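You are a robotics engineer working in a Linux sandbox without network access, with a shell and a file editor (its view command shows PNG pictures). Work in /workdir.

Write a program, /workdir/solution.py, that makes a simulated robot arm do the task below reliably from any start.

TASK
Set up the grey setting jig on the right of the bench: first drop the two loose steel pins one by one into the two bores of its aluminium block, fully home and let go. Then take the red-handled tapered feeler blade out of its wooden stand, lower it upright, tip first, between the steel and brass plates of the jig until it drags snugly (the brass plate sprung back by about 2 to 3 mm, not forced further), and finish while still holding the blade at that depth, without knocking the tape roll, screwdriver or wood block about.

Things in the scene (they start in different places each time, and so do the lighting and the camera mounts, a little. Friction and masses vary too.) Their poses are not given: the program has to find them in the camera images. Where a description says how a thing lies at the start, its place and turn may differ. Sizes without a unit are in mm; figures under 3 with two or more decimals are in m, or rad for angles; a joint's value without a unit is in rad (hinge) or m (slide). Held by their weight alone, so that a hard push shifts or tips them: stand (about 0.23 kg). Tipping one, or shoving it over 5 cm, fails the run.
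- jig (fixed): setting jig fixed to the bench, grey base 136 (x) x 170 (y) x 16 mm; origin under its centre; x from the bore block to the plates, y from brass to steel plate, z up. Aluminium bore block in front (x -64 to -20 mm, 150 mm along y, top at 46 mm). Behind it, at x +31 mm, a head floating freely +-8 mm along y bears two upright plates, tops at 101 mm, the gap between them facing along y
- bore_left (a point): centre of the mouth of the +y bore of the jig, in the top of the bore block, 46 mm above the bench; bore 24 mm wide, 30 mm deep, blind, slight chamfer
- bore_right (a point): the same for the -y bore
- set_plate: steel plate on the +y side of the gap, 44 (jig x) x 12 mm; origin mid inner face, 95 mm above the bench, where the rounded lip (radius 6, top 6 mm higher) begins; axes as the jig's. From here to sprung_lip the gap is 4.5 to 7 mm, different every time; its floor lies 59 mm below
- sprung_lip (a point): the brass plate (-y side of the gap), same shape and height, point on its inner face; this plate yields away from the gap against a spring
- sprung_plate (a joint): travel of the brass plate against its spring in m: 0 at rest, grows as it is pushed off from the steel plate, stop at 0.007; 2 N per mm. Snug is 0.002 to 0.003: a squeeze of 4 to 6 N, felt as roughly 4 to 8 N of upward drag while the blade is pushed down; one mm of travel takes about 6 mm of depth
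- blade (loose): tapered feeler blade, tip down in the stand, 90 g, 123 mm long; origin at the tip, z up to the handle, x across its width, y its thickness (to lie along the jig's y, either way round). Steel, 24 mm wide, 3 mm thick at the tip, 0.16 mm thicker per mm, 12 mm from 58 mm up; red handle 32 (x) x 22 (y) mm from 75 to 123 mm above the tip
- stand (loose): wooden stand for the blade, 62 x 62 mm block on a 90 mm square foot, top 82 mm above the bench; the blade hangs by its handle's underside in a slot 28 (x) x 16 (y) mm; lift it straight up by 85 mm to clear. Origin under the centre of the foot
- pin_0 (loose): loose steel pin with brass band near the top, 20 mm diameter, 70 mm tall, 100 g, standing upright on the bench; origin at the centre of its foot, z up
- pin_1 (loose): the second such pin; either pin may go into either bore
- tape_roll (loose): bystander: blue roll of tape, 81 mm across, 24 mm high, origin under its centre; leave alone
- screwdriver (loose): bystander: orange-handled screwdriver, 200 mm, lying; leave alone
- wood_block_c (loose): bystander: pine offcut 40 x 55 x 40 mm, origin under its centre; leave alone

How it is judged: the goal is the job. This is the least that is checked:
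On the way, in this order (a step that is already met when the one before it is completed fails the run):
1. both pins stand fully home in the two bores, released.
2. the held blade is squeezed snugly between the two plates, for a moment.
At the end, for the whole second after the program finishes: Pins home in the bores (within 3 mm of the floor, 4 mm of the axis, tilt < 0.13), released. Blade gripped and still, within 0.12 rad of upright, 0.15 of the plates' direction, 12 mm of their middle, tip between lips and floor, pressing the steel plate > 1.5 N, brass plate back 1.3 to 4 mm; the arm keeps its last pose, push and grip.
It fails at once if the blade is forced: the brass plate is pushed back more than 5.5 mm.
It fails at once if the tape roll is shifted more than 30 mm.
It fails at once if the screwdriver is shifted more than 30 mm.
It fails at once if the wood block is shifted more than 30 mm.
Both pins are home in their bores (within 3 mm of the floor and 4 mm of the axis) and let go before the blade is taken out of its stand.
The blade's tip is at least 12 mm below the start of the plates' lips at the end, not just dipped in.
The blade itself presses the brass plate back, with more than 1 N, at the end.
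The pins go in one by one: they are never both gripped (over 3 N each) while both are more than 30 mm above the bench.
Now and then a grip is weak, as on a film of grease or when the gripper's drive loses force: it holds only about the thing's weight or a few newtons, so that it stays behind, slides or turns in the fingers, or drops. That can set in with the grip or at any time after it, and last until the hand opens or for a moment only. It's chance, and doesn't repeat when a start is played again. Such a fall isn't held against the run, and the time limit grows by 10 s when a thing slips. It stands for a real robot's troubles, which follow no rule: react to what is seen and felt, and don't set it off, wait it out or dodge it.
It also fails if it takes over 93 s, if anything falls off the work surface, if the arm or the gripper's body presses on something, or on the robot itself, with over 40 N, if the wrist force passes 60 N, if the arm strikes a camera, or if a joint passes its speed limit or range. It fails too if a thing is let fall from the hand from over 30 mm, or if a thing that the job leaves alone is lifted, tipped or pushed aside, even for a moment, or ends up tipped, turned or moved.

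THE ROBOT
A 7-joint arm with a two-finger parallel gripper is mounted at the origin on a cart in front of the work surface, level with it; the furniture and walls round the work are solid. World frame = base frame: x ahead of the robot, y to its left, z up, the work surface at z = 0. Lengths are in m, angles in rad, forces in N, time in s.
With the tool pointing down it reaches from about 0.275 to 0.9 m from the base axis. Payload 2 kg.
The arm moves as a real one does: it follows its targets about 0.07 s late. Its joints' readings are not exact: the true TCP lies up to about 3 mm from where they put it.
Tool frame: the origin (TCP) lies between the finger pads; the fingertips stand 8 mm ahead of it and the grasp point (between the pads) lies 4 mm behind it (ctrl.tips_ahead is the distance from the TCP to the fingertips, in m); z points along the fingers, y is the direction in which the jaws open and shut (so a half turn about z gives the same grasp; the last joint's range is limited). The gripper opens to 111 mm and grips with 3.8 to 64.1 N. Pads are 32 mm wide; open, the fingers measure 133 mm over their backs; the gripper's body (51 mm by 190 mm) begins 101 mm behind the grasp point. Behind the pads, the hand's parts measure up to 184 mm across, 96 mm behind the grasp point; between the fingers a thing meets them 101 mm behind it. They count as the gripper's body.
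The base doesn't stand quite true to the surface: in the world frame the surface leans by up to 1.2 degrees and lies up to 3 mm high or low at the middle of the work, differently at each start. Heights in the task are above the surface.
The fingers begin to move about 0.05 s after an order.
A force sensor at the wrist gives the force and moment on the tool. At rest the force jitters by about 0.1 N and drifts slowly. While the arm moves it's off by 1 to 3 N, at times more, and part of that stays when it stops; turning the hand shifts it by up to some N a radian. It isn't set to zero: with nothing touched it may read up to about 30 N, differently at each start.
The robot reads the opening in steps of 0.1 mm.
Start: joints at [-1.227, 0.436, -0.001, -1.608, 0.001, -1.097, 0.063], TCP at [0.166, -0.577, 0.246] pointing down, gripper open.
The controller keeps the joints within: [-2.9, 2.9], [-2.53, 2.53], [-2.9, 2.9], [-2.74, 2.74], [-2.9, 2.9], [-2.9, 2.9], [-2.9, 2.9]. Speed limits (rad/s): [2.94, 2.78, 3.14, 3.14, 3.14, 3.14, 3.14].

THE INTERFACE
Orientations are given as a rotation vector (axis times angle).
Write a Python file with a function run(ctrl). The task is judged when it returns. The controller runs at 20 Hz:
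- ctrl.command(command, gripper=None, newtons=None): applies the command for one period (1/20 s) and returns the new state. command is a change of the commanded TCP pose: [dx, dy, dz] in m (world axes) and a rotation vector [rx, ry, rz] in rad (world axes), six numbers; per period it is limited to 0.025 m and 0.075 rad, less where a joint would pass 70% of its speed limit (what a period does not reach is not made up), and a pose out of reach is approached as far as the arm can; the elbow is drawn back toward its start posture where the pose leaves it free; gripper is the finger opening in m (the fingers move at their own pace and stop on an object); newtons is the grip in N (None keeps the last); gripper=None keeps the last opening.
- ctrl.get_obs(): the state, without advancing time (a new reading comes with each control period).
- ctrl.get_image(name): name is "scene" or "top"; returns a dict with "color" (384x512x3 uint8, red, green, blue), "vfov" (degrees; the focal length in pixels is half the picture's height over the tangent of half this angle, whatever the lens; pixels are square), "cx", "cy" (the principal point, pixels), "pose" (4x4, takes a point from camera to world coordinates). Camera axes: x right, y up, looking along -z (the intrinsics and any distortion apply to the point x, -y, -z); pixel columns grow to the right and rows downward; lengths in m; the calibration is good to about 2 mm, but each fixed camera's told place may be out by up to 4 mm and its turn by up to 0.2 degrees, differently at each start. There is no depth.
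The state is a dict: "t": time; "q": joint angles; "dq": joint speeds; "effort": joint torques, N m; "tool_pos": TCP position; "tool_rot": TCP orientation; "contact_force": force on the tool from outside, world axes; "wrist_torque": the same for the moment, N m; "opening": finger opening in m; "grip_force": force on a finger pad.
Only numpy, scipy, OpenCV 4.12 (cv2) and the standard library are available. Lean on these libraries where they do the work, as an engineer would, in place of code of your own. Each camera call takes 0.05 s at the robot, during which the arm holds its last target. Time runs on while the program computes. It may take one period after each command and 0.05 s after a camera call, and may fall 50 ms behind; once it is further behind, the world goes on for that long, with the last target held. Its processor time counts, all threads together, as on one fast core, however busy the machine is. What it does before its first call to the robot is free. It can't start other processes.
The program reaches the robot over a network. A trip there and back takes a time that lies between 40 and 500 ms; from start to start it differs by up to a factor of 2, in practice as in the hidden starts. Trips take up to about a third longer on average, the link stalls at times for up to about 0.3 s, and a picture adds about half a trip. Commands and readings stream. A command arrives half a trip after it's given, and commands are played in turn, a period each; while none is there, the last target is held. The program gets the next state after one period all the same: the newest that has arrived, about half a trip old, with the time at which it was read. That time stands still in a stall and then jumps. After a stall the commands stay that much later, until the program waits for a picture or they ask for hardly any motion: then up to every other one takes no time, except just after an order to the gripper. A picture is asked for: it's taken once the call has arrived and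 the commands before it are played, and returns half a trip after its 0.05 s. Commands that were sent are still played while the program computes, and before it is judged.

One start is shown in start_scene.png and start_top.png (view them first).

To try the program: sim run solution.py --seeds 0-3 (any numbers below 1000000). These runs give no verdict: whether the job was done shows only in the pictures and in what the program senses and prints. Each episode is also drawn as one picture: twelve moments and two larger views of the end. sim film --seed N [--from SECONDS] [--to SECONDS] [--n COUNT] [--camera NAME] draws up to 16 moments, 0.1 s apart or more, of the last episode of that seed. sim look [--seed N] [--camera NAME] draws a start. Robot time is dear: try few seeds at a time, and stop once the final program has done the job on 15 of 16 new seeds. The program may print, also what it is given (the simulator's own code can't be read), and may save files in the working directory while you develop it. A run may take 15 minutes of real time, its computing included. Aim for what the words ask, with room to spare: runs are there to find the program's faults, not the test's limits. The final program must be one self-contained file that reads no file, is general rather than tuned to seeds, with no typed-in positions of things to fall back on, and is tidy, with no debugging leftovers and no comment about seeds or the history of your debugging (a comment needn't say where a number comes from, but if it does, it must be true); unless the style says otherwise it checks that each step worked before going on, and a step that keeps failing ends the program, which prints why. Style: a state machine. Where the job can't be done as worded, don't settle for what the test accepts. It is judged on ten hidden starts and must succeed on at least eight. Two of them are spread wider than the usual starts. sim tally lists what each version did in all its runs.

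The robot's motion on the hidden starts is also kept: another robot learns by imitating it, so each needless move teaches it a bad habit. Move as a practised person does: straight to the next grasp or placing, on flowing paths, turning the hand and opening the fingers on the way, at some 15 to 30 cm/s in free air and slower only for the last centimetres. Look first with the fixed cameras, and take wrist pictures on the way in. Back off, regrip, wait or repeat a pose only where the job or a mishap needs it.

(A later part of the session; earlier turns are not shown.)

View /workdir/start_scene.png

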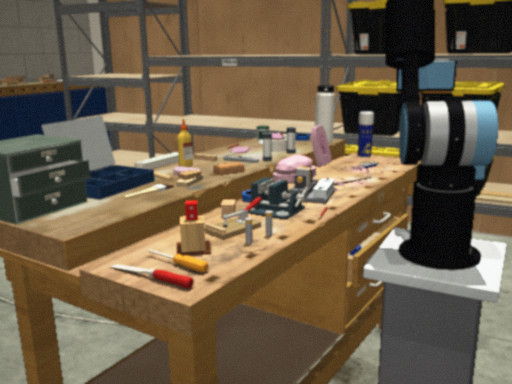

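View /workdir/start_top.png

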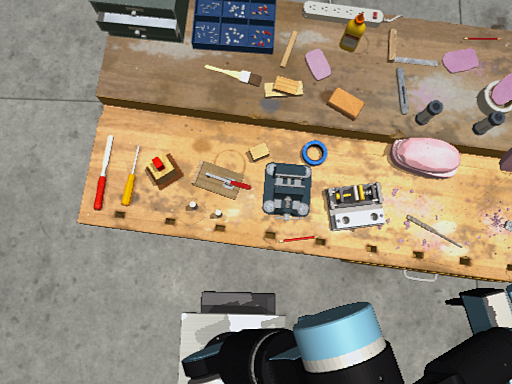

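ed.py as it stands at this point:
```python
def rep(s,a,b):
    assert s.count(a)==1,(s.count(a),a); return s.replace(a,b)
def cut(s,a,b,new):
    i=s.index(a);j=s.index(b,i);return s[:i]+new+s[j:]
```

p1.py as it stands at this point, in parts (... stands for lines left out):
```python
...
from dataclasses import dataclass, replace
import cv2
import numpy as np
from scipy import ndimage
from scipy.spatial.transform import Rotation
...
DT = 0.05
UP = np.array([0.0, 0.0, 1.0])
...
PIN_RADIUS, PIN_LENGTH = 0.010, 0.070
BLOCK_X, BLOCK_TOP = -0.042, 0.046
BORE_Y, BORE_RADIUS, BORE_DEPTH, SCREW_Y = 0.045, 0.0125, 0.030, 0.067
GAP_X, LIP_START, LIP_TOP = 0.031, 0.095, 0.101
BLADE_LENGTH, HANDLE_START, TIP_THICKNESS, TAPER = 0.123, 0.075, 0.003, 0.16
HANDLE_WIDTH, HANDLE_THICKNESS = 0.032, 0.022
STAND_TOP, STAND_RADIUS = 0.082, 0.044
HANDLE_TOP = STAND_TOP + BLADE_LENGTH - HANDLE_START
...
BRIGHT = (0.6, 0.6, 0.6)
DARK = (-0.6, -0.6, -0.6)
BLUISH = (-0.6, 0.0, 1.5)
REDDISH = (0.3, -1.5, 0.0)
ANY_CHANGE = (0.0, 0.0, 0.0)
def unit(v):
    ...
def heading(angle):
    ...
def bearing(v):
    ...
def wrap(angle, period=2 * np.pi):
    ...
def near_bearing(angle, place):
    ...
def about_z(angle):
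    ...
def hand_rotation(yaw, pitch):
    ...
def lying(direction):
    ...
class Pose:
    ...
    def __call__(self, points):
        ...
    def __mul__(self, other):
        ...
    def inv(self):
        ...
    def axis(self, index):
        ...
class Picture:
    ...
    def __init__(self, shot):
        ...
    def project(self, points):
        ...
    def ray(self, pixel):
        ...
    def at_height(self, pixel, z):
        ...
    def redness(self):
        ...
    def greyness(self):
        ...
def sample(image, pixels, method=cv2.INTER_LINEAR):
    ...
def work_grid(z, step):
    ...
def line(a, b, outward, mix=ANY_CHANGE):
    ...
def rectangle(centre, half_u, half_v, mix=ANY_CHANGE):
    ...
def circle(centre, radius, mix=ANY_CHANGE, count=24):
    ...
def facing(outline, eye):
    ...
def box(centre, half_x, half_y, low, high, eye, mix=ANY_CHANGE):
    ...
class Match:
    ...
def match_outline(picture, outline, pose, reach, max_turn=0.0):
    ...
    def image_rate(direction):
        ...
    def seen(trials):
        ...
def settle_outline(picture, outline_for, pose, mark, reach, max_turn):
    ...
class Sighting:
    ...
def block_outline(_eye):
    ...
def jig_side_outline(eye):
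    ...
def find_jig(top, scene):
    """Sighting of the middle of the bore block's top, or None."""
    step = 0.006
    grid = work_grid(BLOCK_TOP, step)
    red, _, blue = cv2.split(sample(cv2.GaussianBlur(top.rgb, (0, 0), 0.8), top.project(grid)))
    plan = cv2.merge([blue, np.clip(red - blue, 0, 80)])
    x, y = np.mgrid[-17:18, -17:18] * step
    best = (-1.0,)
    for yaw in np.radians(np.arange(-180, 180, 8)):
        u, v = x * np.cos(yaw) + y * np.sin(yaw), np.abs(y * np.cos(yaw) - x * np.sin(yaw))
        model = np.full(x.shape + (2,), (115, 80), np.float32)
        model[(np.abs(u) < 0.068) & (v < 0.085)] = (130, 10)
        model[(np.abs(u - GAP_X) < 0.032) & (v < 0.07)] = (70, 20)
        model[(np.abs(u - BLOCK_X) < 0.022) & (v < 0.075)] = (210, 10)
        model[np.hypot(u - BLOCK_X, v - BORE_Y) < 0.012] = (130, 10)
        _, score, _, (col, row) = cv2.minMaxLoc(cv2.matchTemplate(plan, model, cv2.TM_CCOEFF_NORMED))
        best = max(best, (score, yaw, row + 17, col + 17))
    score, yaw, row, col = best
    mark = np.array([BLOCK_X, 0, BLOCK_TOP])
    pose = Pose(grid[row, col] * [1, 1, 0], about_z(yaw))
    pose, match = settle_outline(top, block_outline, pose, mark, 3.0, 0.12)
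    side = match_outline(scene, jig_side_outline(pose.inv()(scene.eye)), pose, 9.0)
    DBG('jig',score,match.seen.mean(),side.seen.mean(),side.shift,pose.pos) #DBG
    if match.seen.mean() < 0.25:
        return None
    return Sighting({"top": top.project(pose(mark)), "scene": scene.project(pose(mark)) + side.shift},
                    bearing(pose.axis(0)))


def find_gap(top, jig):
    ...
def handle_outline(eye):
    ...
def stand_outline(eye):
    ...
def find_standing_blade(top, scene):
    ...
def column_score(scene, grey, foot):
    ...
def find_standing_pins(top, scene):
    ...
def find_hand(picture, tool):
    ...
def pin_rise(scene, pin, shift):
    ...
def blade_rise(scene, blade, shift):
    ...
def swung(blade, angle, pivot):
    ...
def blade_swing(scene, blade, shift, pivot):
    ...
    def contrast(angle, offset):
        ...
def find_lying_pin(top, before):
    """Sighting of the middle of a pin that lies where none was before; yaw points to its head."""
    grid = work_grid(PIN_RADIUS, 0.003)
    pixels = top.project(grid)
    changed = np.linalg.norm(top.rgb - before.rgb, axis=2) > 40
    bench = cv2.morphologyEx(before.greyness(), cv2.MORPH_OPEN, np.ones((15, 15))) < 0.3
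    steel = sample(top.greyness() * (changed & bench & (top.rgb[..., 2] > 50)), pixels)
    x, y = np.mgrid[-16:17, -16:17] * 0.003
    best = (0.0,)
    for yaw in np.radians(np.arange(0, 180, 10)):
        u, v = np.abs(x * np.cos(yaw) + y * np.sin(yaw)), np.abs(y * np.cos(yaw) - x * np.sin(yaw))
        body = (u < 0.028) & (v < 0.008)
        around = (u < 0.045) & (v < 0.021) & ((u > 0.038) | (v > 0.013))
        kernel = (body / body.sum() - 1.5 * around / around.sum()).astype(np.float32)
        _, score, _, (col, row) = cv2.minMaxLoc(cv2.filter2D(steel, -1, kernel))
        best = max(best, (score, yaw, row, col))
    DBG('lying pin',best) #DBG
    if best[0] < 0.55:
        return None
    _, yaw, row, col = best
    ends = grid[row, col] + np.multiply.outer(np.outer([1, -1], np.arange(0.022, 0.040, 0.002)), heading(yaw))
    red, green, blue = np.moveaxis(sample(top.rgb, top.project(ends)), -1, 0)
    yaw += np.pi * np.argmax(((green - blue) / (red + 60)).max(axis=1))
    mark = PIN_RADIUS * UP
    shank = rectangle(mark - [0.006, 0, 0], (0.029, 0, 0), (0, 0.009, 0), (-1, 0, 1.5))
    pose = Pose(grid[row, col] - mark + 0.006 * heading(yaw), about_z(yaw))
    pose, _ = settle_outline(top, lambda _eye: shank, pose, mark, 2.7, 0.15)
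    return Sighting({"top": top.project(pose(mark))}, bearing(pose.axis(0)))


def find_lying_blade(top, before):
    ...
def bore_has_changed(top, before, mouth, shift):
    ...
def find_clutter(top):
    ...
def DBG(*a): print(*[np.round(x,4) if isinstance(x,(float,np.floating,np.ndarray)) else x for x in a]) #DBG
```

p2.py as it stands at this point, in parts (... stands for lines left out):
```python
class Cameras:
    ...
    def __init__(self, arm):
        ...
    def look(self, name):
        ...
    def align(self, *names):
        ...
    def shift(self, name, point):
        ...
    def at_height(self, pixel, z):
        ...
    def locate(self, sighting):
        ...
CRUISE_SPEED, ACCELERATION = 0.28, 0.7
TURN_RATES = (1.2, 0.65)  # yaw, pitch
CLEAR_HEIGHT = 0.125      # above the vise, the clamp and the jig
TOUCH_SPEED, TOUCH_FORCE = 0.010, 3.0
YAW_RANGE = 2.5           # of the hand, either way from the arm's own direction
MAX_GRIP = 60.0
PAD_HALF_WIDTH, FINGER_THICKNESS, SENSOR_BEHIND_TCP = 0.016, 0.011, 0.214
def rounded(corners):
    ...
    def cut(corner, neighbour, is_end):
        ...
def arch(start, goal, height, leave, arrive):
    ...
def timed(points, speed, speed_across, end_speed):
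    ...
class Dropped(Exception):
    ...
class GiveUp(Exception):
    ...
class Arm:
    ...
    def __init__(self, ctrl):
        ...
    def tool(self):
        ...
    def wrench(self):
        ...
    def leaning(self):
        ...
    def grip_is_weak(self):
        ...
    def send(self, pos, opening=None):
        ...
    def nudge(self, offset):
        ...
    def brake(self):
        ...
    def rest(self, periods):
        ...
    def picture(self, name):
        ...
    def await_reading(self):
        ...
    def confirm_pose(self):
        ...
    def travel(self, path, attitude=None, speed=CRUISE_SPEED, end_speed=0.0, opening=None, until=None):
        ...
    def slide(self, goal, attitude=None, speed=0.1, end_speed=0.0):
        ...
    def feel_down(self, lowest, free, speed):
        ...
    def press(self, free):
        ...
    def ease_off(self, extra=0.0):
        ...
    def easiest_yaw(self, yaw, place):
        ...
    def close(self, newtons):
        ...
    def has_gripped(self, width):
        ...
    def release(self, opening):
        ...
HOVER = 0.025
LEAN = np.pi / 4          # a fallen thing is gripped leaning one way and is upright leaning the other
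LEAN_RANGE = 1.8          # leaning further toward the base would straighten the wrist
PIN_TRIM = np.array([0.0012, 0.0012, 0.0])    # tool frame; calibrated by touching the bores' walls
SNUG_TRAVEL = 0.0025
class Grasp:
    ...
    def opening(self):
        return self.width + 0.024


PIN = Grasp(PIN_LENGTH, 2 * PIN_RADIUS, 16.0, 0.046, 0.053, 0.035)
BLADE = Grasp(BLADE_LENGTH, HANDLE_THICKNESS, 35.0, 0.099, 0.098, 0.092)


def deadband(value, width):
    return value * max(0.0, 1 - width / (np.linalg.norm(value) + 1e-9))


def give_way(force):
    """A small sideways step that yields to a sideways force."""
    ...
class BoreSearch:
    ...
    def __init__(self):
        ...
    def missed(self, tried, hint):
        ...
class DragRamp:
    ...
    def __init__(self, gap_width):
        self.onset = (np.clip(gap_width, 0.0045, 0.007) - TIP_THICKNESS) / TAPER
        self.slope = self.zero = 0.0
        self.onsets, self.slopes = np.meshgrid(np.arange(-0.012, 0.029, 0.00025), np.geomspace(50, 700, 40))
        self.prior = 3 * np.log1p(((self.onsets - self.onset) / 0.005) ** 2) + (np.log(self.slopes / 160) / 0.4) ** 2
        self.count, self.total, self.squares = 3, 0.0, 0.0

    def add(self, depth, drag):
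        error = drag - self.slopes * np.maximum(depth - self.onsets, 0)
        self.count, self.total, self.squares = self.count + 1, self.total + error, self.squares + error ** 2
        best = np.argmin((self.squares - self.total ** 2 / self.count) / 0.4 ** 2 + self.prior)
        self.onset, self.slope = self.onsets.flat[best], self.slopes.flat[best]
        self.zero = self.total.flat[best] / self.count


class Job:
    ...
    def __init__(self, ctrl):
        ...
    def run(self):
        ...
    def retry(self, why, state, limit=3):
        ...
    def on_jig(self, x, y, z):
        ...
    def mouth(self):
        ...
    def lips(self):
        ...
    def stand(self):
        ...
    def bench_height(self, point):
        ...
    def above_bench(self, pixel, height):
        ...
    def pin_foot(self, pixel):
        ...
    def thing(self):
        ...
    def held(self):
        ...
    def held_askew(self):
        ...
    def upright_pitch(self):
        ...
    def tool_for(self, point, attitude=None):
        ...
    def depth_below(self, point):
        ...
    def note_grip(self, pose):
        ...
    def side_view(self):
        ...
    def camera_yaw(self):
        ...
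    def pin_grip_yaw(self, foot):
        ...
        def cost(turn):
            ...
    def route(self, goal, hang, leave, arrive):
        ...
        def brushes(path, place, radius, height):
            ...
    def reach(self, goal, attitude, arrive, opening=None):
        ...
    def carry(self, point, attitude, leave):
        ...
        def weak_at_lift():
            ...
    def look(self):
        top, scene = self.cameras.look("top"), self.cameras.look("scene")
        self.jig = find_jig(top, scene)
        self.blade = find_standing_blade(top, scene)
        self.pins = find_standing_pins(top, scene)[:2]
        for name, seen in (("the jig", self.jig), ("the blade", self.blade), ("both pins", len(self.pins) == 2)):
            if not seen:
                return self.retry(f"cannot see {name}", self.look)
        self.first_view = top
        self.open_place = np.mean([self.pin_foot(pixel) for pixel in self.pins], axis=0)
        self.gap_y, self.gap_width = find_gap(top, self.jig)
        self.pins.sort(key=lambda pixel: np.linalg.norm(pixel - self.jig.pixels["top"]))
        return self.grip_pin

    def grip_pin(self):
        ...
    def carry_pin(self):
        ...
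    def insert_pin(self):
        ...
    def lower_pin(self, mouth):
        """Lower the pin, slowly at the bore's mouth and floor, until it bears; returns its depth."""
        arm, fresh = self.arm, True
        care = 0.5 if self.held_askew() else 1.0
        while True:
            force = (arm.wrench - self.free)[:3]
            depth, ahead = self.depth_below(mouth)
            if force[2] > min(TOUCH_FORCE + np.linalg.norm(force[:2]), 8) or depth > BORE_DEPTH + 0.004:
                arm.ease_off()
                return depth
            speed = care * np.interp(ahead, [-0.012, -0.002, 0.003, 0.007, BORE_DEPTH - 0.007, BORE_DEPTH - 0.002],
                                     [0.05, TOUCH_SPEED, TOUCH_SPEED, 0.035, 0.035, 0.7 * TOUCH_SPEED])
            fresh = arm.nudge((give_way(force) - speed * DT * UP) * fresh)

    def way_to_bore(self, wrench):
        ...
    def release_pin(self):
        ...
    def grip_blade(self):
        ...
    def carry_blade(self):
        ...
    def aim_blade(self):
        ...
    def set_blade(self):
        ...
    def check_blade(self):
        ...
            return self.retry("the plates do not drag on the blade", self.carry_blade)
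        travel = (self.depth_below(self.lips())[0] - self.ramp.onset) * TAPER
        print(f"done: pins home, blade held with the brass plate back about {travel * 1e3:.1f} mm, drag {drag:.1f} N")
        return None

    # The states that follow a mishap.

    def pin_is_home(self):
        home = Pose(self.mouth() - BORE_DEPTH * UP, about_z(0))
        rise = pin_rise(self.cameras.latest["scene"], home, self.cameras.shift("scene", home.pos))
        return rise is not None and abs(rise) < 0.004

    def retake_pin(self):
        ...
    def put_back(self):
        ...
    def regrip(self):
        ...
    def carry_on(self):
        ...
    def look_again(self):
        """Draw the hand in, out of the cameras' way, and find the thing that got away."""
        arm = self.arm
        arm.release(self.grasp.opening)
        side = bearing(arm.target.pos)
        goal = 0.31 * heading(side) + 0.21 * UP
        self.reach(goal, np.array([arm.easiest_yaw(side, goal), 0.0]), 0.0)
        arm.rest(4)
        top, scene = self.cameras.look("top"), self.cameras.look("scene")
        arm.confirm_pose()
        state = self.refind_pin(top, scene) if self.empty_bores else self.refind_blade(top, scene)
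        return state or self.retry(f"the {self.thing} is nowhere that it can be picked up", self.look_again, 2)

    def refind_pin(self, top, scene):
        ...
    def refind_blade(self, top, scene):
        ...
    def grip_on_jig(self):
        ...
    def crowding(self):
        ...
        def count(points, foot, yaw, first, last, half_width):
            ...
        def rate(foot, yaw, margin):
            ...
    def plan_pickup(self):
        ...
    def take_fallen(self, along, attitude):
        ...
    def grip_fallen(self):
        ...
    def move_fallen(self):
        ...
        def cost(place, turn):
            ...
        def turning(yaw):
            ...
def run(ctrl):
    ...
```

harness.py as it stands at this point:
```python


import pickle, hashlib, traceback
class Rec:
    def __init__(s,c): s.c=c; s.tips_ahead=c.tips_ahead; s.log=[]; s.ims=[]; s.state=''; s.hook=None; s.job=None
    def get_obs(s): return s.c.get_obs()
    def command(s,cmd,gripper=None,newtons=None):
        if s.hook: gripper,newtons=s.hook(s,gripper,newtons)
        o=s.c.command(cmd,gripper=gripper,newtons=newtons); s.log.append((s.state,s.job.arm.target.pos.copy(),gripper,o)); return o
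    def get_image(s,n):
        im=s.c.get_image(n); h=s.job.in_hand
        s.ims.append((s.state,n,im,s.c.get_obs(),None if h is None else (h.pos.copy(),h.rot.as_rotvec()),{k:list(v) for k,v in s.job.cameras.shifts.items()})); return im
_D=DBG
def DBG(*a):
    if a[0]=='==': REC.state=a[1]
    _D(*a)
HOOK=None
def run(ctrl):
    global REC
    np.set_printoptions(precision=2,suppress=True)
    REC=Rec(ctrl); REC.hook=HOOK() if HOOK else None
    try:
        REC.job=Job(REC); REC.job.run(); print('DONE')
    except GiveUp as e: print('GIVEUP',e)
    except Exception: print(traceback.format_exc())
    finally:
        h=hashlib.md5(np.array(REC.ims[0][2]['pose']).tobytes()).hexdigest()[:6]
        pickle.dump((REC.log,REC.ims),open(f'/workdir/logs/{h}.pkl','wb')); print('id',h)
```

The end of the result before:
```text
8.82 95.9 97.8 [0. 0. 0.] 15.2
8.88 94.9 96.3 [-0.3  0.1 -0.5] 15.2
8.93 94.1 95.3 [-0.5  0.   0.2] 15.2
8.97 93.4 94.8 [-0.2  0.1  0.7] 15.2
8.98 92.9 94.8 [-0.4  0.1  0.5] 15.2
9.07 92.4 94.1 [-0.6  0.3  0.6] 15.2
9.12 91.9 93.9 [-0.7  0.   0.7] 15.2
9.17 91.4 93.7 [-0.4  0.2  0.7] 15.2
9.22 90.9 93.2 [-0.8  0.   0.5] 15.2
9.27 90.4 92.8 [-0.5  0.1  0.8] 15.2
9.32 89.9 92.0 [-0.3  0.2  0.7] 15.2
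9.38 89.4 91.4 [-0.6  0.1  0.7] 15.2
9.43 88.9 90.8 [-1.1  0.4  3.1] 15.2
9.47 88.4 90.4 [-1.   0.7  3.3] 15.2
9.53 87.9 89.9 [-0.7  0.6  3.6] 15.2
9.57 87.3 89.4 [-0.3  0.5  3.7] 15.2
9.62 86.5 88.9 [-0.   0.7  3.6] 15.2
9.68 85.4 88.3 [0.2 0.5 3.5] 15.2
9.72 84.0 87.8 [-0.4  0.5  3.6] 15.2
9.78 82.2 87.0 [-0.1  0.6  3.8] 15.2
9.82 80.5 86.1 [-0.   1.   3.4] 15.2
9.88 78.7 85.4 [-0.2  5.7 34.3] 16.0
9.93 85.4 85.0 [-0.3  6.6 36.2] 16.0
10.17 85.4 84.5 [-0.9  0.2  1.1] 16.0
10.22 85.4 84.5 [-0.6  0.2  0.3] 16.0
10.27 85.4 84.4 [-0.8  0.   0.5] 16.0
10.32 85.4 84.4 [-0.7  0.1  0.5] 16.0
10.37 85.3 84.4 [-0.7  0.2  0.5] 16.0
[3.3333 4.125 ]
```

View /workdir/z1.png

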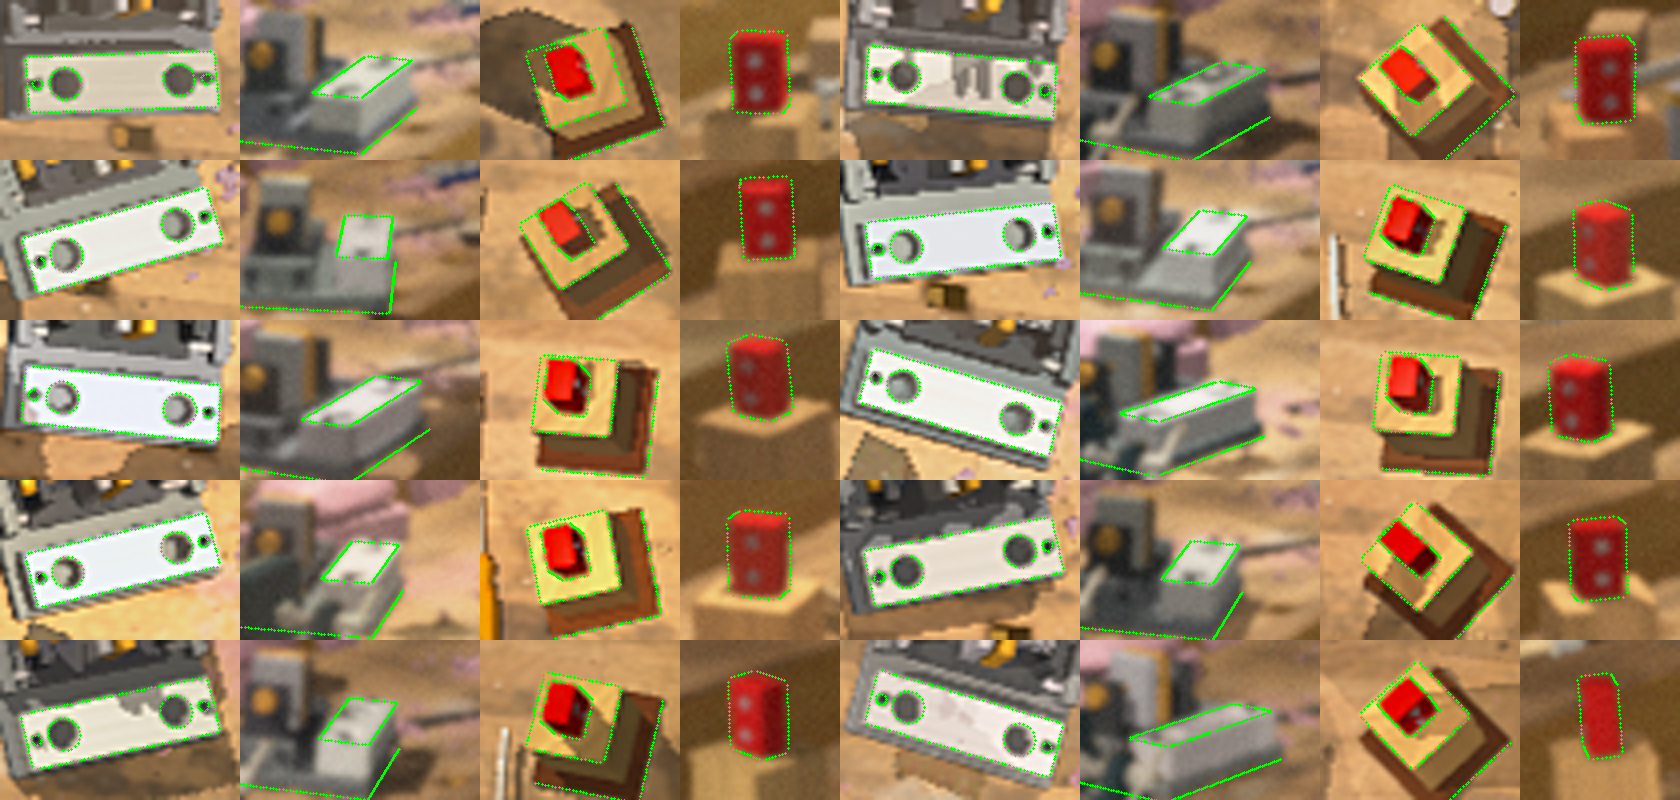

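```bash
cd /workdir; python3 - <<'E'
from ed import *
s=open('p1.py').read()
s=rep(s,"if match.seen.mean() < 0.25:","if match.seen.mean() < 0.4:")
s=rep(s,"    score, yaw, row, col = best\n","    _, yaw, row, col = best\n").replace("DBG('jig',score,","DBG('jig',best[0],")
open('p1.py','w').write(s)
s=open('p2.py').read()
s=rep(s,'''            fresh = arm.nudge((give_way(force) - speed * DT * UP) * fresh)''','''            if force[2] > TOUCH_FORCE / 2:
                speed = min(speed, TOUCH_SPEED)
            fresh = arm.nudge((give_way(force) - speed * DT * UP) * fresh)''')
s=rep(s,'f"cannot see {name}", self.look)','f"cannot see {name}", self.step_aside, 2)')
s=rep(s,'''    def pin_is_home(self):''','''    def step_aside(self):
        """Swing the arm round, close to its base, so that its shadow falls elsewhere."""
        side = bearing(self.arm.target.pos) + 0.6
        self.arm.slide(drawn_in(side), np.array([side, 0.0]), CRUISE_SPEED)
        self.arm.rest(3)
        return self.look

    def pin_is_home(self):''')
s=rep(s,"goal = 0.31 * heading(side) + 0.21 * UP","goal = drawn_in(side)")
s=rep(s,"def deadband(",'''def drawn_in(side):
    """A TCP position at this bearing from which the arm hides none of the bench."""
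    return 0.31 * heading(side) + 0.21 * UP


def deadband(''')
s=rep(s,"        self.slope = self.zero = 0.0\n","        self.zero = 0.0           # the force reading with no drag\n")
s=rep(s,"        self.onset, self.slope = self.onsets.flat[best], self.slopes.flat[best]\n        self.zero = self.total.flat[best] / self.count\n","        self.onset, self.zero = self.onsets.flat[best], self.total.flat[best] / self.count\n        self.slope = self.slopes.flat[best] #DBG\n")
open('p2.py','w').write(s)
E
cat > build.sh <<'E'
cat p1.py p2.py | grep -v '#DBG' | python3 -c "
import sys,re;sys.stdout.write(re.sub(r'\n{4,}','\n\n\n',sys.stdin.read()))" > solution.py; python3 -c "import solution"; awk 'length>120{print FILENAME": "FNR" long"}' solution.py
E
sh build.sh; wc -l solution.py; sed -n '/^class Arm/,/def put_back/p' solution.py
```

```text
1384 solution.py
class Arm:
    """Streams poses to the controller and watches the grip. The hand's attitude is (yaw, pitch)."""

    def __init__(self, ctrl):
        self.ctrl = ctrl
        self.obs = ctrl.get_obs()
        self.target = self.tool
        self.attitude = np.array([bearing(self.target.axis(0)), 0.0])
        self.stride = np.zeros(3)
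        self.held_width = None
        self.newtons = self.squeeze = 0.0

    @property
    def tool(self):
        return Pose(np.array(self.obs["tool_pos"]), Rotation.from_rotvec(np.array(self.obs["tool_rot"])))

    @property
    def wrench(self):
        return np.concatenate([self.obs["contact_force"], self.obs["wrist_torque"]])

    @property
    def leaning(self):
        return abs(self.attitude[1]) > 0.5

    @property
    def grip_is_weak(self):
        return self.squeeze > self.newtons or self.obs["grip_force"] < 0.85 * self.newtons

    def send(self, pos, opening=None):
        """Command a position, at the present attitude, for one period. True if a new reading came."""
        if self.held_width is not None:
            self.squeeze = MAX_GRIP if self.obs["grip_force"] < 0.85 * self.squeeze else self.newtons
        pose = Pose(pos, hand_rotation(*self.attitude))
        self.stride = pos - self.target.pos
        change = np.concatenate([self.stride, (pose.rot * self.target.rot.inv()).as_rotvec()])
        before, self.target = self.obs["t"], pose
        self.obs = self.ctrl.command(change, gripper=opening, newtons=self.squeeze or None)
        if self.held_width is not None and self.obs["opening"] < self.held_width - 0.004:
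            self.held_width = None
            self.brake()
            raise Dropped
        return self.obs["t"] > before

    def nudge(self, offset):
        return self.send(self.target.pos + offset)

    def brake(self):
        for stride in np.outer([0.66, 0.33, 0.0], self.stride):
            self.nudge(stride)

    def rest(self, periods):
        """Hold still for some new readings; returns their mean wrench."""
        readings = []
        while len(readings) < periods:
            if self.send(self.target.pos):
                readings.append(self.wrench)
        return np.mean(readings, axis=0)

    def picture(self, name):
        picture = Picture(self.ctrl.get_image(name))
        self.obs = self.ctrl.get_obs()
        return picture

    def await_reading(self):
        """Let the readings catch up with a stopped hand; True if they show it at its target."""
        for _ in range(10):
            if np.linalg.norm(self.tool.pos - self.target.pos) < 0.0025:
                return True
            self.rest(1)
        return False

    def confirm_pose(self):
        """Make up any motion that the controller has cut short."""
        if not self.await_reading():
            goal, attitude, self.target = self.target.pos, self.attitude, self.tool
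            self.attitude = attitude + wrap(self.tool.rot.as_euler("ZYX")[:2] - attitude)
            self.slide(goal, attitude)
            self.rest(4)

    def travel(self, path, attitude=None, speed=CRUISE_SPEED, end_speed=0.0, opening=None, until=None):
        """Follow a path, turning the hand while it moves across the bench. False if until stopped it."""
        start = self.attitude
        turn = np.zeros(2) if attitude is None else attitude - start
        speed_across = speed
        while True:
            points = timed(path, speed, speed_across, end_speed)
            across = np.linalg.norm(np.diff(points[:, :2], axis=0, prepend=path[:1, :2]), axis=1)
            share = np.cumsum((across > 1e-5) + 1e-3)
            share /= share[-1]
            share = share * share * (3 - 2 * share)
            if np.diff(share, prepend=0).max() * np.linalg.norm(turn / TURN_RATES) <= DT:
                break
            speed, speed_across = 0.97 * speed, 0.85 * speed_across
        for point, part in zip(points, share):
            if until is not None and until():
                self.brake()
                return False
            self.attitude = start + part * turn
            self.send(point, opening)
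            opening = None
        return True

    def slide(self, goal, attitude=None, speed=0.1, end_speed=0.0):
        self.travel(np.array([self.target.pos, goal]), attitude, speed, end_speed)

    def feel_down(self, lowest, free, speed):
        """Lower the TCP to the height lowest. True if the hand met something and stopped just off it."""
        fresh = True
        while self.target.pos[2] > lowest:
            if np.linalg.norm((self.wrench - free)[:3]) > TOUCH_FORCE:
                self.ease_off(0.001)
                return True
            fresh = self.nudge(-speed * DT * fresh * UP)
        return False

    def press(self, free):
        """Bear down lightly on what the hand has met; returns the mean wrench."""
        self.rest(4)
        for _ in range(15):
            if (self.wrench - free)[2] > TOUCH_FORCE:
                break
            self.nudge(-1e-4 * UP)
        return self.rest(4)

    def ease_off(self, extra=0.0):
        """Take back the lead that the command has over the stopped hand."""
        self.nudge((self.tool.pos[2] + extra - self.target.pos[2]) * UP)

    def easiest_yaw(self, yaw, place):
        """yaw or its half turn: the smaller turn for the hand that the last joint can make at place."""
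        now = self.attitude[0]
        options = now + wrap(yaw - now, np.pi) + np.pi * np.array([0, 1, -1])
        return min(options, key=lambda option: abs(option - now) + 10 * (abs(option - bearing(place)) > YAW_RANGE))

    def close(self, newtons):
        self.newtons = self.squeeze = newtons
        self.send(self.target.pos, 0.0)
        self.rest(2)

    def has_gripped(self, width):
        """Wait for the closing fingers to stop; True if they hold something of this width."""
        for _ in range(8):
            if not self.grip_is_weak and self.obs["opening"] < width + 0.002:
                break
            self.rest(1)
        if abs(self.obs["opening"] - width) < 0.003:
            self.held_width = width
        return self.held_width is not None

    def release(self, opening):
        self.held_width = None
        self.send(self.target.pos, opening)
        for _ in range(30):
            if self.obs["opening"] > opening - 0.008:
                return
            self.rest(1)
        raise GiveUp("the fingers do not open")


# ---------------------------------------------------------------------------- the job

HOVER = 0.025
LEAN = np.pi / 4          # a fallen thing is gripped leaning one way and is upright leaning the other
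LEAN_RANGE = 1.8          # leaning further toward the base would straighten the wrist
PIN_TRIM = np.array([0.0012, 0.0012, 0.0])    # tool frame; calibrated by touching the bores' walls
SNUG_TRAVEL = 0.0025


@dataclass(frozen=True)
class Grasp:
    """How a thing is held. Distances run along it from its foot or tip."""
    length: float
    width: float
    newtons: float
    upright: float        # to the TCP, when it is taken standing
    leaning: float        # to the TCP, when it is taken lying, to be stood up
    balance: float        # to the TCP, when it is only moved, lying

    @property
    def opening(self):
        return self.width + 0.024


PIN = Grasp(PIN_LENGTH, 2 * PIN_RADIUS, 16.0, 0.046, 0.053, 0.035)
BLADE = Grasp(BLADE_LENGTH, HANDLE_THICKNESS, 35.0, 0.099, 0.098, 0.092)


def drawn_in(side):
    """A TCP position at this bearing from which the arm hides none of the bench."""
    return 0.31 * heading(side) + 0.21 * UP


def deadband(value, width):
    return value * max(0.0, 1 - width / (np.linalg.norm(value) + 1e-9))


def give_way(force):
    """A small sideways step that yields to a sideways force."""
    return np.append(np.clip(deadband(force[:2], 1.2) * 5e-5, -3e-4, 3e-4), 0)


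class BoreSearch:
    """Belief about where the bore really is, relative to where it was seen."""

    def __init__(self):
        self.cells = np.moveaxis(np.mgrid[-20:21, -20:21], 0, -1) * 0.0005
        self.belief = (1 + np.sum(self.cells ** 2, axis=2) / 0.004 ** 2) ** -3

    def missed(self, tried, hint):
        """Take in a landing on the rim, and the way the bore seemed to lie; returns the next try."""
        away = self.cells - tried
        distance = np.linalg.norm(away, axis=2) + 1e-9
        self.belief *= np.clip((distance - 0.0018) / 0.001, 0.01, 1) * np.exp(away @ hint / distance)
        chance = ndimage.gaussian_filter(self.belief, 2.5)
        return self.cells[np.unravel_index(np.argmax(chance), chance.shape)]


class DragRamp:
    """Finds the depth at which the blade begins to spread the plates.

    From there the drag grows in proportion to depth. Its slope depends on friction, but the
    depth past the onset gives the brass plate's travel whatever the friction is.
    """

    def __init__(self, gap_width):
        self.onset = (np.clip(gap_width, 0.0045, 0.007) - TIP_THICKNESS) / TAPER
        self.zero = 0.0           # the force reading with no drag
        self.onsets, self.slopes = np.meshgrid(np.arange(-0.012, 0.029, 0.00025), np.geomspace(50, 700, 40))
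        self.prior = 3 * np.log1p(((self.onsets - self.onset) / 0.005) ** 2) + (np.log(self.slopes / 160) / 0.4) ** 2
        self.count, self.total, self.squares = 3, 0.0, 0.0

    def add(self, depth, drag):
        error = drag - self.slopes * np.maximum(depth - self.onsets, 0)
        self.count, self.total, self.squares = self.count + 1, self.total + error, self.squares + error ** 2
        best = np.argmin((self.squares - self.total ** 2 / self.count) / 0.4 ** 2 + self.prior)
        self.onset, self.zero = self.onsets.flat[best], self.total.flat[best] / self.count


class Job:
    """Each state is a method that checks its own result and returns the next state."""

    def __init__(self, ctrl):
        self.arm = Arm(ctrl)
        self.cameras = Cameras(self.arm)
        self.first_view = self.jig = self.blade = self.gap_y = self.gap_width = None
        self.pins = []            # top-view pixels of the pins that still stand on the bench
        self.open_place = None    # where the pins stood: a free part of the bench
        self.empty_bores = [-BORE_Y, BORE_Y]
        self.grasp = PIN
        self.in_hand = None       # pose of the held thing in the tool frame
        self.taken_at = None      # TCP position at which it was gripped
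        self.stray = None         # pose of a thing that got away
        self.free = None          # wrench with nothing touched
        self.ramp = None
        self.setbacks = {}

    def run(self):
        state = self.look
        while state is not None:
            try:
                state = state()
            except Dropped:
                state = self.retry(f"the {self.thing} slipped from the fingers", self.look_again, 4)

    def retry(self, why, state, limit=3):
        self.setbacks[why] = self.setbacks.get(why, 0) + 1
        if self.setbacks[why] > limit:
            raise GiveUp(f"{why}, {self.setbacks[why]} times")
        print(f"{self.arm.obs['t']:.1f} s: {why}")
        return state

    # Where things are, by the cameras' latest alignment.

    def on_jig(self, x, y, z):
        return self.cameras.locate(self.jig) + about_z(self.jig.yaw).apply([x - BLOCK_X, y, z - BLOCK_TOP])

    def mouth(self):
        return self.on_jig(BLOCK_X, self.empty_bores[0], BLOCK_TOP)

    def lips(self):
        return self.on_jig(GAP_X, self.gap_y, LIP_START)

    def stand(self):
        return self.cameras.locate(self.blade) - HANDLE_TOP * UP

    def bench_height(self, point):
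        if not self.cameras.shifts["scene"]:
            return 0.0
        a, b = self.on_jig(BLOCK_X, 0, 0), self.stand()
        return a[2] + (b - a)[2] * ((point - a)[:2] @ (b - a)[:2]) / np.sum((b - a)[:2] ** 2)

    def above_bench(self, pixel, height):
        return self.cameras.at_height(pixel, self.bench_height(self.cameras.at_height(pixel, height)) + height)

    def pin_foot(self, pixel):
        return self.above_bench(pixel, PIN_LENGTH) - PIN_LENGTH * UP

    # The hand and what it holds.

    @property
    def thing(self):
        return "pin" if self.empty_bores else "blade"

    def held(self):
        return self.arm.tool * self.in_hand

    def held_askew(self):
        return abs(self.in_hand.axis(2)[0]) > 0.5

    def upright_pitch(self):
        """The hand's pitch at which the held thing is upright."""
        x, _, z = self.in_hand.axis(2)
        return -np.arctan2(x, -z)

    def tool_for(self, point, attitude=None):
        """Where the TCP must be for the held thing's foot or tip to be at point."""
        return point - hand_rotation(*(self.arm.attitude if attitude is None else attitude)).apply(self.in_hand.pos)

    def depth_below(self, point):
        """How far the held thing reaches below point: as read, and as already commanded."""
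        return point[2] - self.held().pos[2], point[2] - self.arm.target(self.in_hand.pos)[2]

    def note_grip(self, pose):
        """Record how the thing that had this pose sits in the hand, centred by the jaws."""
        self.in_hand = self.arm.tool.inv() * pose
        self.in_hand.pos[1] = 0.0
        self.taken_at = self.arm.target.pos

    def side_view(self):
        return self.cameras.latest["scene"], self.held(), self.cameras.shift("scene", self.arm.target.pos)

    def camera_yaw(self):
        """The yaw at which both cameras can see the gripper's body over the jig."""
        return bearing(self.on_jig(0, 0, 0) - self.cameras.latest["scene"].eye) + 0.15

    def pin_grip_yaw(self, foot):
        """The yaw nearest to camera_yaw at which the open fingers clear the pin's neighbours."""
        others = [(self.pin_foot(p), PIN_RADIUS) for p in self.pins[1:]] + [(self.stand(), STAND_RADIUS)]
        half = np.array([PAD_HALF_WIDTH, PIN.opening / 2 + FINGER_THICKNESS])
        wanted = self.camera_yaw()

        def cost(turn):
            frame = about_z(-wanted - turn)
            room = min(np.linalg.norm(np.maximum(np.abs(frame.apply(place - foot)[:2]) - half, 0)) - radius
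                       for place, radius in others)
            return abs(turn) + 200 * max(0.010 - room, 0)

        return wanted + min(np.linspace(-0.8, 1.5, 24), key=cost)

    def route(self, goal, hang, leave, arrive):
        """An arch to goal for a hand whose lowest part is hang below the TCP, clear of the loose things."""
        start = self.arm.target.pos
        obstacles = [(self.pin_foot(p), PIN_RADIUS, PIN_LENGTH) for p in self.pins]
        obstacles += [(self.stand(), STAND_RADIUS, STAND_TOP), (self.stand(), 0.02, HANDLE_TOP)]

        def brushes(path, place, radius, height):
            distance = np.linalg.norm((path - place)[:, :2], axis=1)
            near = distance < min(radius + 0.04, distance[0] - 0.005, distance[-1] - 0.005)
            return np.any(near & (path[:, 2] - hang < place[2] + height + 0.01))

        height = CLEAR_HEIGHT + hang if np.linalg.norm((goal - start)[:2]) > 0.03 else 0.0
        for extra in np.arange(0, 0.1, 0.015):
            path = arch(start, goal, height + extra / 2, (leave + extra) * UP, (arrive + extra) * UP)
            if not any(brushes(path, *obstacle) for obstacle in obstacles):
                break
        return path

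    def reach(self, goal, attitude, arrive, opening=None):
        """Bring the empty hand to goal, opening it on the way."""
        leave = 0.035 if self.arm.target.pos[2] < CLEAR_HEIGHT else 0.0
        self.arm.travel(self.route(goal, 0.02, leave, arrive), attitude, opening=opening or self.grasp.opening)

    def carry(self, point, attitude, leave):
        """Carry the thing until its lower end is at point. False if the grip weakens as it is lifted."""
        arm = self.arm
        hang = np.linalg.norm(self.in_hand.pos) + (0.0 if self.empty_bores else 0.015)

        def weak_at_lift():
            return arm.grip_is_weak and np.linalg.norm((arm.target.pos - self.taken_at)[:2]) < 1e-4

        goal = self.tool_for(point, attitude)
        if np.linalg.norm((goal - arm.target.pos)[:2]) < 0.03:
            leave = 0.8 * (goal - arm.target.pos)[2]
        return arm.travel(self.route(goal, hang, leave, 0.003), attitude, until=weak_at_lift)

    # The states of the job.

    def look(self):
        top, scene = self.cameras.look("top"), self.cameras.look("scene")
        self.jig = find_jig(top, scene)
        self.blade = find_standing_blade(top, scene)
        self.pins = find_standing_pins(top, scene)[:2]
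        for name, seen in (("the jig", self.jig), ("the blade", self.blade), ("both pins", len(self.pins) == 2)):
            if not seen:
                return self.retry(f"cannot see {name}", self.step_aside, 2)
        self.first_view = top
        self.open_place = np.mean([self.pin_foot(pixel) for pixel in self.pins], axis=0)
        self.gap_y, self.gap_width = find_gap(top, self.jig)
        self.pins.sort(key=lambda pixel: np.linalg.norm(pixel - self.jig.pixels["top"]))
        return self.grip_pin

    def grip_pin(self):
        arm, pixel = self.arm, self.pins[0]
        foot = self.pin_foot(pixel)
        attitude = np.array([self.pin_grip_yaw(foot), 0.0])
        if self.cameras.shifts["top"]:
            self.reach(foot + PIN.upright * UP, attitude, 0.04)
        else:
            self.reach(foot + (PIN_LENGTH + HOVER) * UP, attitude, 0.003)
            arm.rest(2)
            self.cameras.align("scene", "top")
            goal = self.pin_foot(pixel) + PIN.upright * UP
            arm.travel(rounded([arm.target.pos, goal + 0.025 * UP, goal]))
        arm.close(PIN.newtons)
        self.cameras.align("top")
        if not arm.has_gripped(PIN.width):
            return self.retry("the fingers missed the pin", self.look_again)
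        self.note_grip(Pose(self.pin_foot(self.pins.pop(0)), about_z(0)))
        self.in_hand.pos += PIN_TRIM
        return self.carry_pin

    def carry_pin(self):
        arm, above = self.arm, self.mouth() + HOVER * UP
        askew = self.held_askew()
        attitude = np.array([self.jig.yaw - np.pi / 2, self.upright_pitch()] if askew else [self.camera_yaw(), 0.0])
        if not self.carry(above, attitude, 0.09 if askew else 0.04):
            return self.retry("the grip on the pin is weak", self.put_back)
        arm.rest(2)
        self.cameras.align("scene", "top")
        arm.confirm_pose()
        if not askew:
            self.in_hand = self.in_hand * Pose((pin_rise(*self.side_view()) or 0.0) * UP, about_z(0))
        self.free = arm.wrench
        return self.insert_pin

    def insert_pin(self):
        arm, mouth, search = self.arm, self.mouth(), BoreSearch()
        arm.slide(self.tool_for(mouth + 0.012 * UP), end_speed=0.05)
        for _ in range(10):
            depth = self.lower_pin(mouth)
            if abs(depth - BORE_DEPTH) < 0.004:
                return self.release_pin
            self.cameras.look("scene")
            if self.pin_is_home():
                return self.release_pin
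            if depth > 0.006:
                return self.retry("the pin is not home", self.retake_pin)
            print(f"{arm.obs['t']:.1f} s: the pin landed on the rim")
            pressed, tried = arm.press(self.free), self.held().pos
            arm.slide(arm.target.pos + 0.003 * UP)
            arm.rest(2)
            self.free = arm.rest(3)
            offset = search.missed((tried - mouth)[:2], self.way_to_bore(pressed - self.free))
            mouth[2] = max(tried[2], mouth[2] - 0.003)
            arm.slide(self.tool_for(np.append(mouth[:2] + offset, tried[2] + 0.003)))
        raise GiveUp("the pin does not find the bore")

    def lower_pin(self, mouth):
        """Lower the pin, slowly at the bore's mouth and floor, until it bears; returns its depth."""
        arm, fresh = self.arm, True
        care = 0.5 if self.held_askew() else 1.0
        while True:
            force = (arm.wrench - self.free)[:3]
            depth, ahead = self.depth_below(mouth)
            if force[2] > min(TOUCH_FORCE + np.linalg.norm(force[:2]), 8) or depth > BORE_DEPTH + 0.004:
                arm.ease_off()
                return depth
            speed = care * np.interp(ahead, [-0.012, -0.002, 0.003, 0.007, BORE_DEPTH - 0.007, BORE_DEPTH - 0.002],
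                                     [0.05, TOUCH_SPEED, TOUCH_SPEED, 0.035, 0.035, 0.7 * TOUCH_SPEED])
            if force[2] > TOUCH_FORCE / 2:
                speed = min(speed, TOUCH_SPEED)
            fresh = arm.nudge((give_way(force) - speed * DT * UP) * fresh)

    def way_to_bore(self, wrench):
        """Direction from a pin on the rim toward the bore; the longer, the surer."""
        force = wrench[:3]
        lever = self.held().pos - self.arm.tool(-SENSOR_BEHIND_TCP * UP)
        moment = wrench[3:] - np.cross(lever, force)
        load = max(force[2], 2.0)
        contact = np.array([-moment[1], moment[0]]) / load
        hint = -contact / max(PIN_RADIUS, np.linalg.norm(contact)) + 6 * deadband(force[:2] / load, 0.15)
        return hint * min(np.clip(force[2] / 4, 0, 1), 2.0 / (np.linalg.norm(hint) + 1e-9))

    def release_pin(self):
        self.arm.release(PIN.opening)
        self.empty_bores.pop(0)
        if not self.empty_bores:
            return self.grip_blade
        return self.grip_pin if self.pins else self.look_again

    def grip_blade(self):
        arm, self.grasp = self.arm, BLADE
        rise = (HANDLE_TOP - BLADE_LENGTH) * UP
        goal = self.stand() + rise + BLADE.upright * UP
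        self.reach(goal, np.array([arm.easiest_yaw(self.blade.yaw, goal), 0.0]), 0.04)
        arm.close(BLADE.newtons)
        self.cameras.align("top")
        if not arm.has_gripped(BLADE.width):
            return self.retry("the fingers missed the blade", self.look_again)
        self.note_grip(Pose(self.stand() + rise, about_z(arm.attitude[0])))
        return self.carry_blade

    def carry_blade(self):
        above = self.lips() + (LIP_TOP - LIP_START + HOVER) * UP
        yaw = self.arm.easiest_yaw(self.jig.yaw, above)
        if self.held_askew():
            by_its_edges = abs(self.in_hand.axis(0)[1]) > 0.7
            yaw = self.jig.yaw - by_its_edges * np.pi / 2
        if not self.carry(above, np.array([yaw, self.upright_pitch()]), 0.085):
            return self.retry("the grip on the blade is weak", self.put_back)
        return self.aim_blade

    def aim_blade(self):
        """See whether the blade has slid or turned in the fingers, and allow for it."""
        arm = self.arm
        arm.rest(2)
        if self.held_askew():
            self.cameras.align("scene", "top")
        else:
            self.cameras.look("scene")
            arm.await_reading()
            self.in_hand = self.in_hand * Pose((blade_rise(*self.side_view()) or 0.0) * UP, about_z(0))
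            pivot = (self.in_hand.pos[2] - arm.ctrl.tips_ahead + BLADE_LENGTH) / 2
            swing = blade_swing(*self.side_view(), pivot)
            if abs(swing) > 0.07:
                self.in_hand = swung(self.in_hand, swing, pivot)
        arm.confirm_pose()
        self.free = arm.wrench
        return self.set_blade

    def set_blade(self):
        arm, lips, fresh = self.arm, self.lips(), True
        self.ramp = DragRamp(self.gap_width)
        attitude = np.array([arm.attitude[0], self.upright_pitch()])
        arm.slide(self.tool_for(lips + 0.018 * UP, attitude), attitude, end_speed=0.04)
        while True:
            force = (arm.wrench - self.free)[:3]
            depth, ahead = self.depth_below(lips)
            if force[2] > 8 or (force[2] > TOUCH_FORCE and depth < 0.004):
                arm.ease_off()
                push = force @ heading(self.jig.yaw + np.pi / 2)
                tries = self.setbacks.get("the blade met a lip", 0)
                self.gap_y += 0.004 * (np.sign(push) if abs(push) > 0.3 * force[2] else (tries + 1) * (-1) ** tries)
                return self.retry("the blade met a lip", self.carry_blade, 5)
            if fresh and depth > -0.008:
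                self.ramp.add(depth, force[2])
            left = self.ramp.onset + SNUG_TRAVEL / TAPER - ahead
            if left < 1e-4:
                return self.check_blade
            speed = np.interp(ahead, [-0.018, -0.008, 0.004], [0.04, 0.016, 0.011])
            fresh = arm.nudge((give_way(force) - min(speed * DT, left) * UP) * fresh)

    def check_blade(self):
        """The blade is set if it has kept its place in the fingers and the plates drag on it."""
        arm = self.arm
        drag = (arm.rest(4) - self.free)[2] - self.ramp.zero
        self.cameras.look("scene")
        slid = blade_rise(*self.side_view()) or 0.0
        if abs(slid) > 0.003 or arm.obs["grip_force"] < 4:
            self.taken_at = arm.target.pos + slid * UP
            return self.retry("the blade slid in the fingers", self.regrip)
        if drag < 1.0:
            return self.retry("the plates do not drag on the blade", self.carry_blade)
        travel = (self.depth_below(self.lips())[0] - self.ramp.onset) * TAPER
        print(f"done: pins home, blade held with the brass plate back about {travel * 1e3:.1f} mm, drag {drag:.1f} N")
        return None

    # The states that follow a mishap.

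    def step_aside(self):
        """Swing the arm round, close to its base, so that its shadow falls elsewhere."""
        side = bearing(self.arm.target.pos) + 0.6
        self.arm.slide(drawn_in(side), np.array([side, 0.0]), CRUISE_SPEED)
        self.arm.rest(3)
        return self.look

    def pin_is_home(self):
        home = Pose(self.mouth() - BORE_DEPTH * UP, about_z(0))
        rise = pin_rise(self.cameras.latest["scene"], home, self.cameras.shift("scene", home.pos))
        return rise is not None and abs(rise) < 0.004

    def retake_pin(self):
        """The fingers have slid down a pin that stands on the rim: take it by its head again."""
        mouth = self.mouth()
        rise = pin_rise(self.cameras.latest["scene"], Pose(mouth, about_z(0)), self.cameras.shift("scene", mouth))
        self.taken_at = self.arm.target.pos + (self.depth_below(mouth)[1] + (rise or 0.0)) * UP
        return self.regrip

    def put_back(self):
```

```bash
cd /workdir; python3 - <<'E'
from ed import *
s=open('p2.py').read()
s=cut(s,"    def send(self","        pose = Pose(pos, hand",'''    def send(self, pos, opening=None):
        """Command a position, at the present attitude, for one period. True if a new reading came.

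        While the grip on a held thing is felt to sag, the fingers are told to squeeze harder.
        """
        sagging = self.held_width is not None and self.obs["grip_force"] < 0.85 * self.squeeze
        squeeze = MAX_GRIP if sagging else self.newtons
        newtons, self.squeeze = (None if squeeze == self.squeeze else squeeze), squeeze
''')
s=rep(s,"newtons=self.squeeze or None)","newtons=newtons)")
s=rep(s,"        self.newtons = self.squeeze = newtons\n","        self.newtons = newtons\n")
open('p2.py','w').write(s)
E
sh build.sh; sim run solution.py --seeds 100-107
```

```text
seed 100: ran (34.01 s, 0.31 s of it while the program computed)
  peaks (forces smoothed over 0.04 s; joint_speed as a share of its limit): {'wrist_N': 12.83, 'joint_speed': 0.22}
  printed:
    done: pins home, blade held with the brass plate back about 2.4 mm, drag 2.2 N
seed 101: ran (36.38 s, 0.31 s of it while the program computed)
  peaks (forces smoothed over 0.04 s; joint_speed as a share of its limit): {'wrist_N': 14.96, 'joint_speed': 0.25}
  printed:
    23.6 s: the grip on the blade is weak
    done: pins home, blade held with the brass plate back about 2.5 mm, drag 2.6 N
seed 102: ran (34.65 s, 0.3 s of it while the program computed)
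  peaks (forces smoothed over 0.04 s; joint_speed as a share of its limit): {'wrist_N': 12.75, 'joint_speed': 0.22}
  printed:
    done: pins home, blade held with the brass plate back about 2.4 mm, drag 2.3 N
seed 103: ran (33.65 s, 0.38 s of it while the program computed)
  peaks (forces smoothed over 0.04 s; joint_speed as a share of its limit): {'wrist_N': 24.4, 'joint_speed': 0.22}
  printed:
    done: pins home, blade held with the brass plate back about 2.4 mm, drag 1.9 N
seed 104: ran (33.14 s, 0.25 s of it while the program computed)
  peaks (forces smoothed over 0.04 s; joint_speed as a share of its limit): {'wrist_N': 13.94, 'joint_speed': 0.23}
  printed:
    done: pins home, blade held with the brass plate back about 2.5 mm, drag 2.3 N
seed 105: ran (33.31 s, 0.42 s of it while the program computed)
  peaks (forces smoothed over 0.04 s; joint_speed as a share of its limit): {'wrist_N': 12.31, 'joint_speed': 0.21}
  printed:
    done: pins home, blade held with the brass plate back about 2.5 mm, drag 2.2 N
seed 106: ran (36.22 s, 0.34 s of it while the program computed)
  peaks (forces smoothed over 0.04 s; joint_speed as a share of its limit): {'wrist_N': 11.26, 'joint_speed': 0.23}
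  printed:
    20.1 s: the pin landed on the rim
    done: pins home, blade held with the brass plate back about 2.6 mm, drag 2.5 N
seed 107: ran (36.06 s, 0.29 s of it while the program computed)
  peaks (forces smoothed over 0.04 s; joint_speed as a share of its limit): {'wrist_N': 13.28, 'joint_speed': 0.22}
  printed:
    done: pins home, blade held with the brass plate back about 2.6 mm, drag 2.2 N
seed 100 drawn, picture: /workdir/pics/film_101_100.png
seed 101 drawn, picture: /workdir/pics/film_101_101.png
seed 102 drawn, picture: /workdir/pics/film_101_102.png
seed 103 drawn, picture: /workdir/pics/film_101_103.png
seed 104 drawn, picture: /workdir/pics/film_101_104.png
seed 105 drawn, picture: /workdir/pics/film_101_105.png
seed 106 drawn, picture: /workdir/pics/film_101_106.png
seed 107 drawn, picture: /workdir/pics/film_101_107.png
8 run
```

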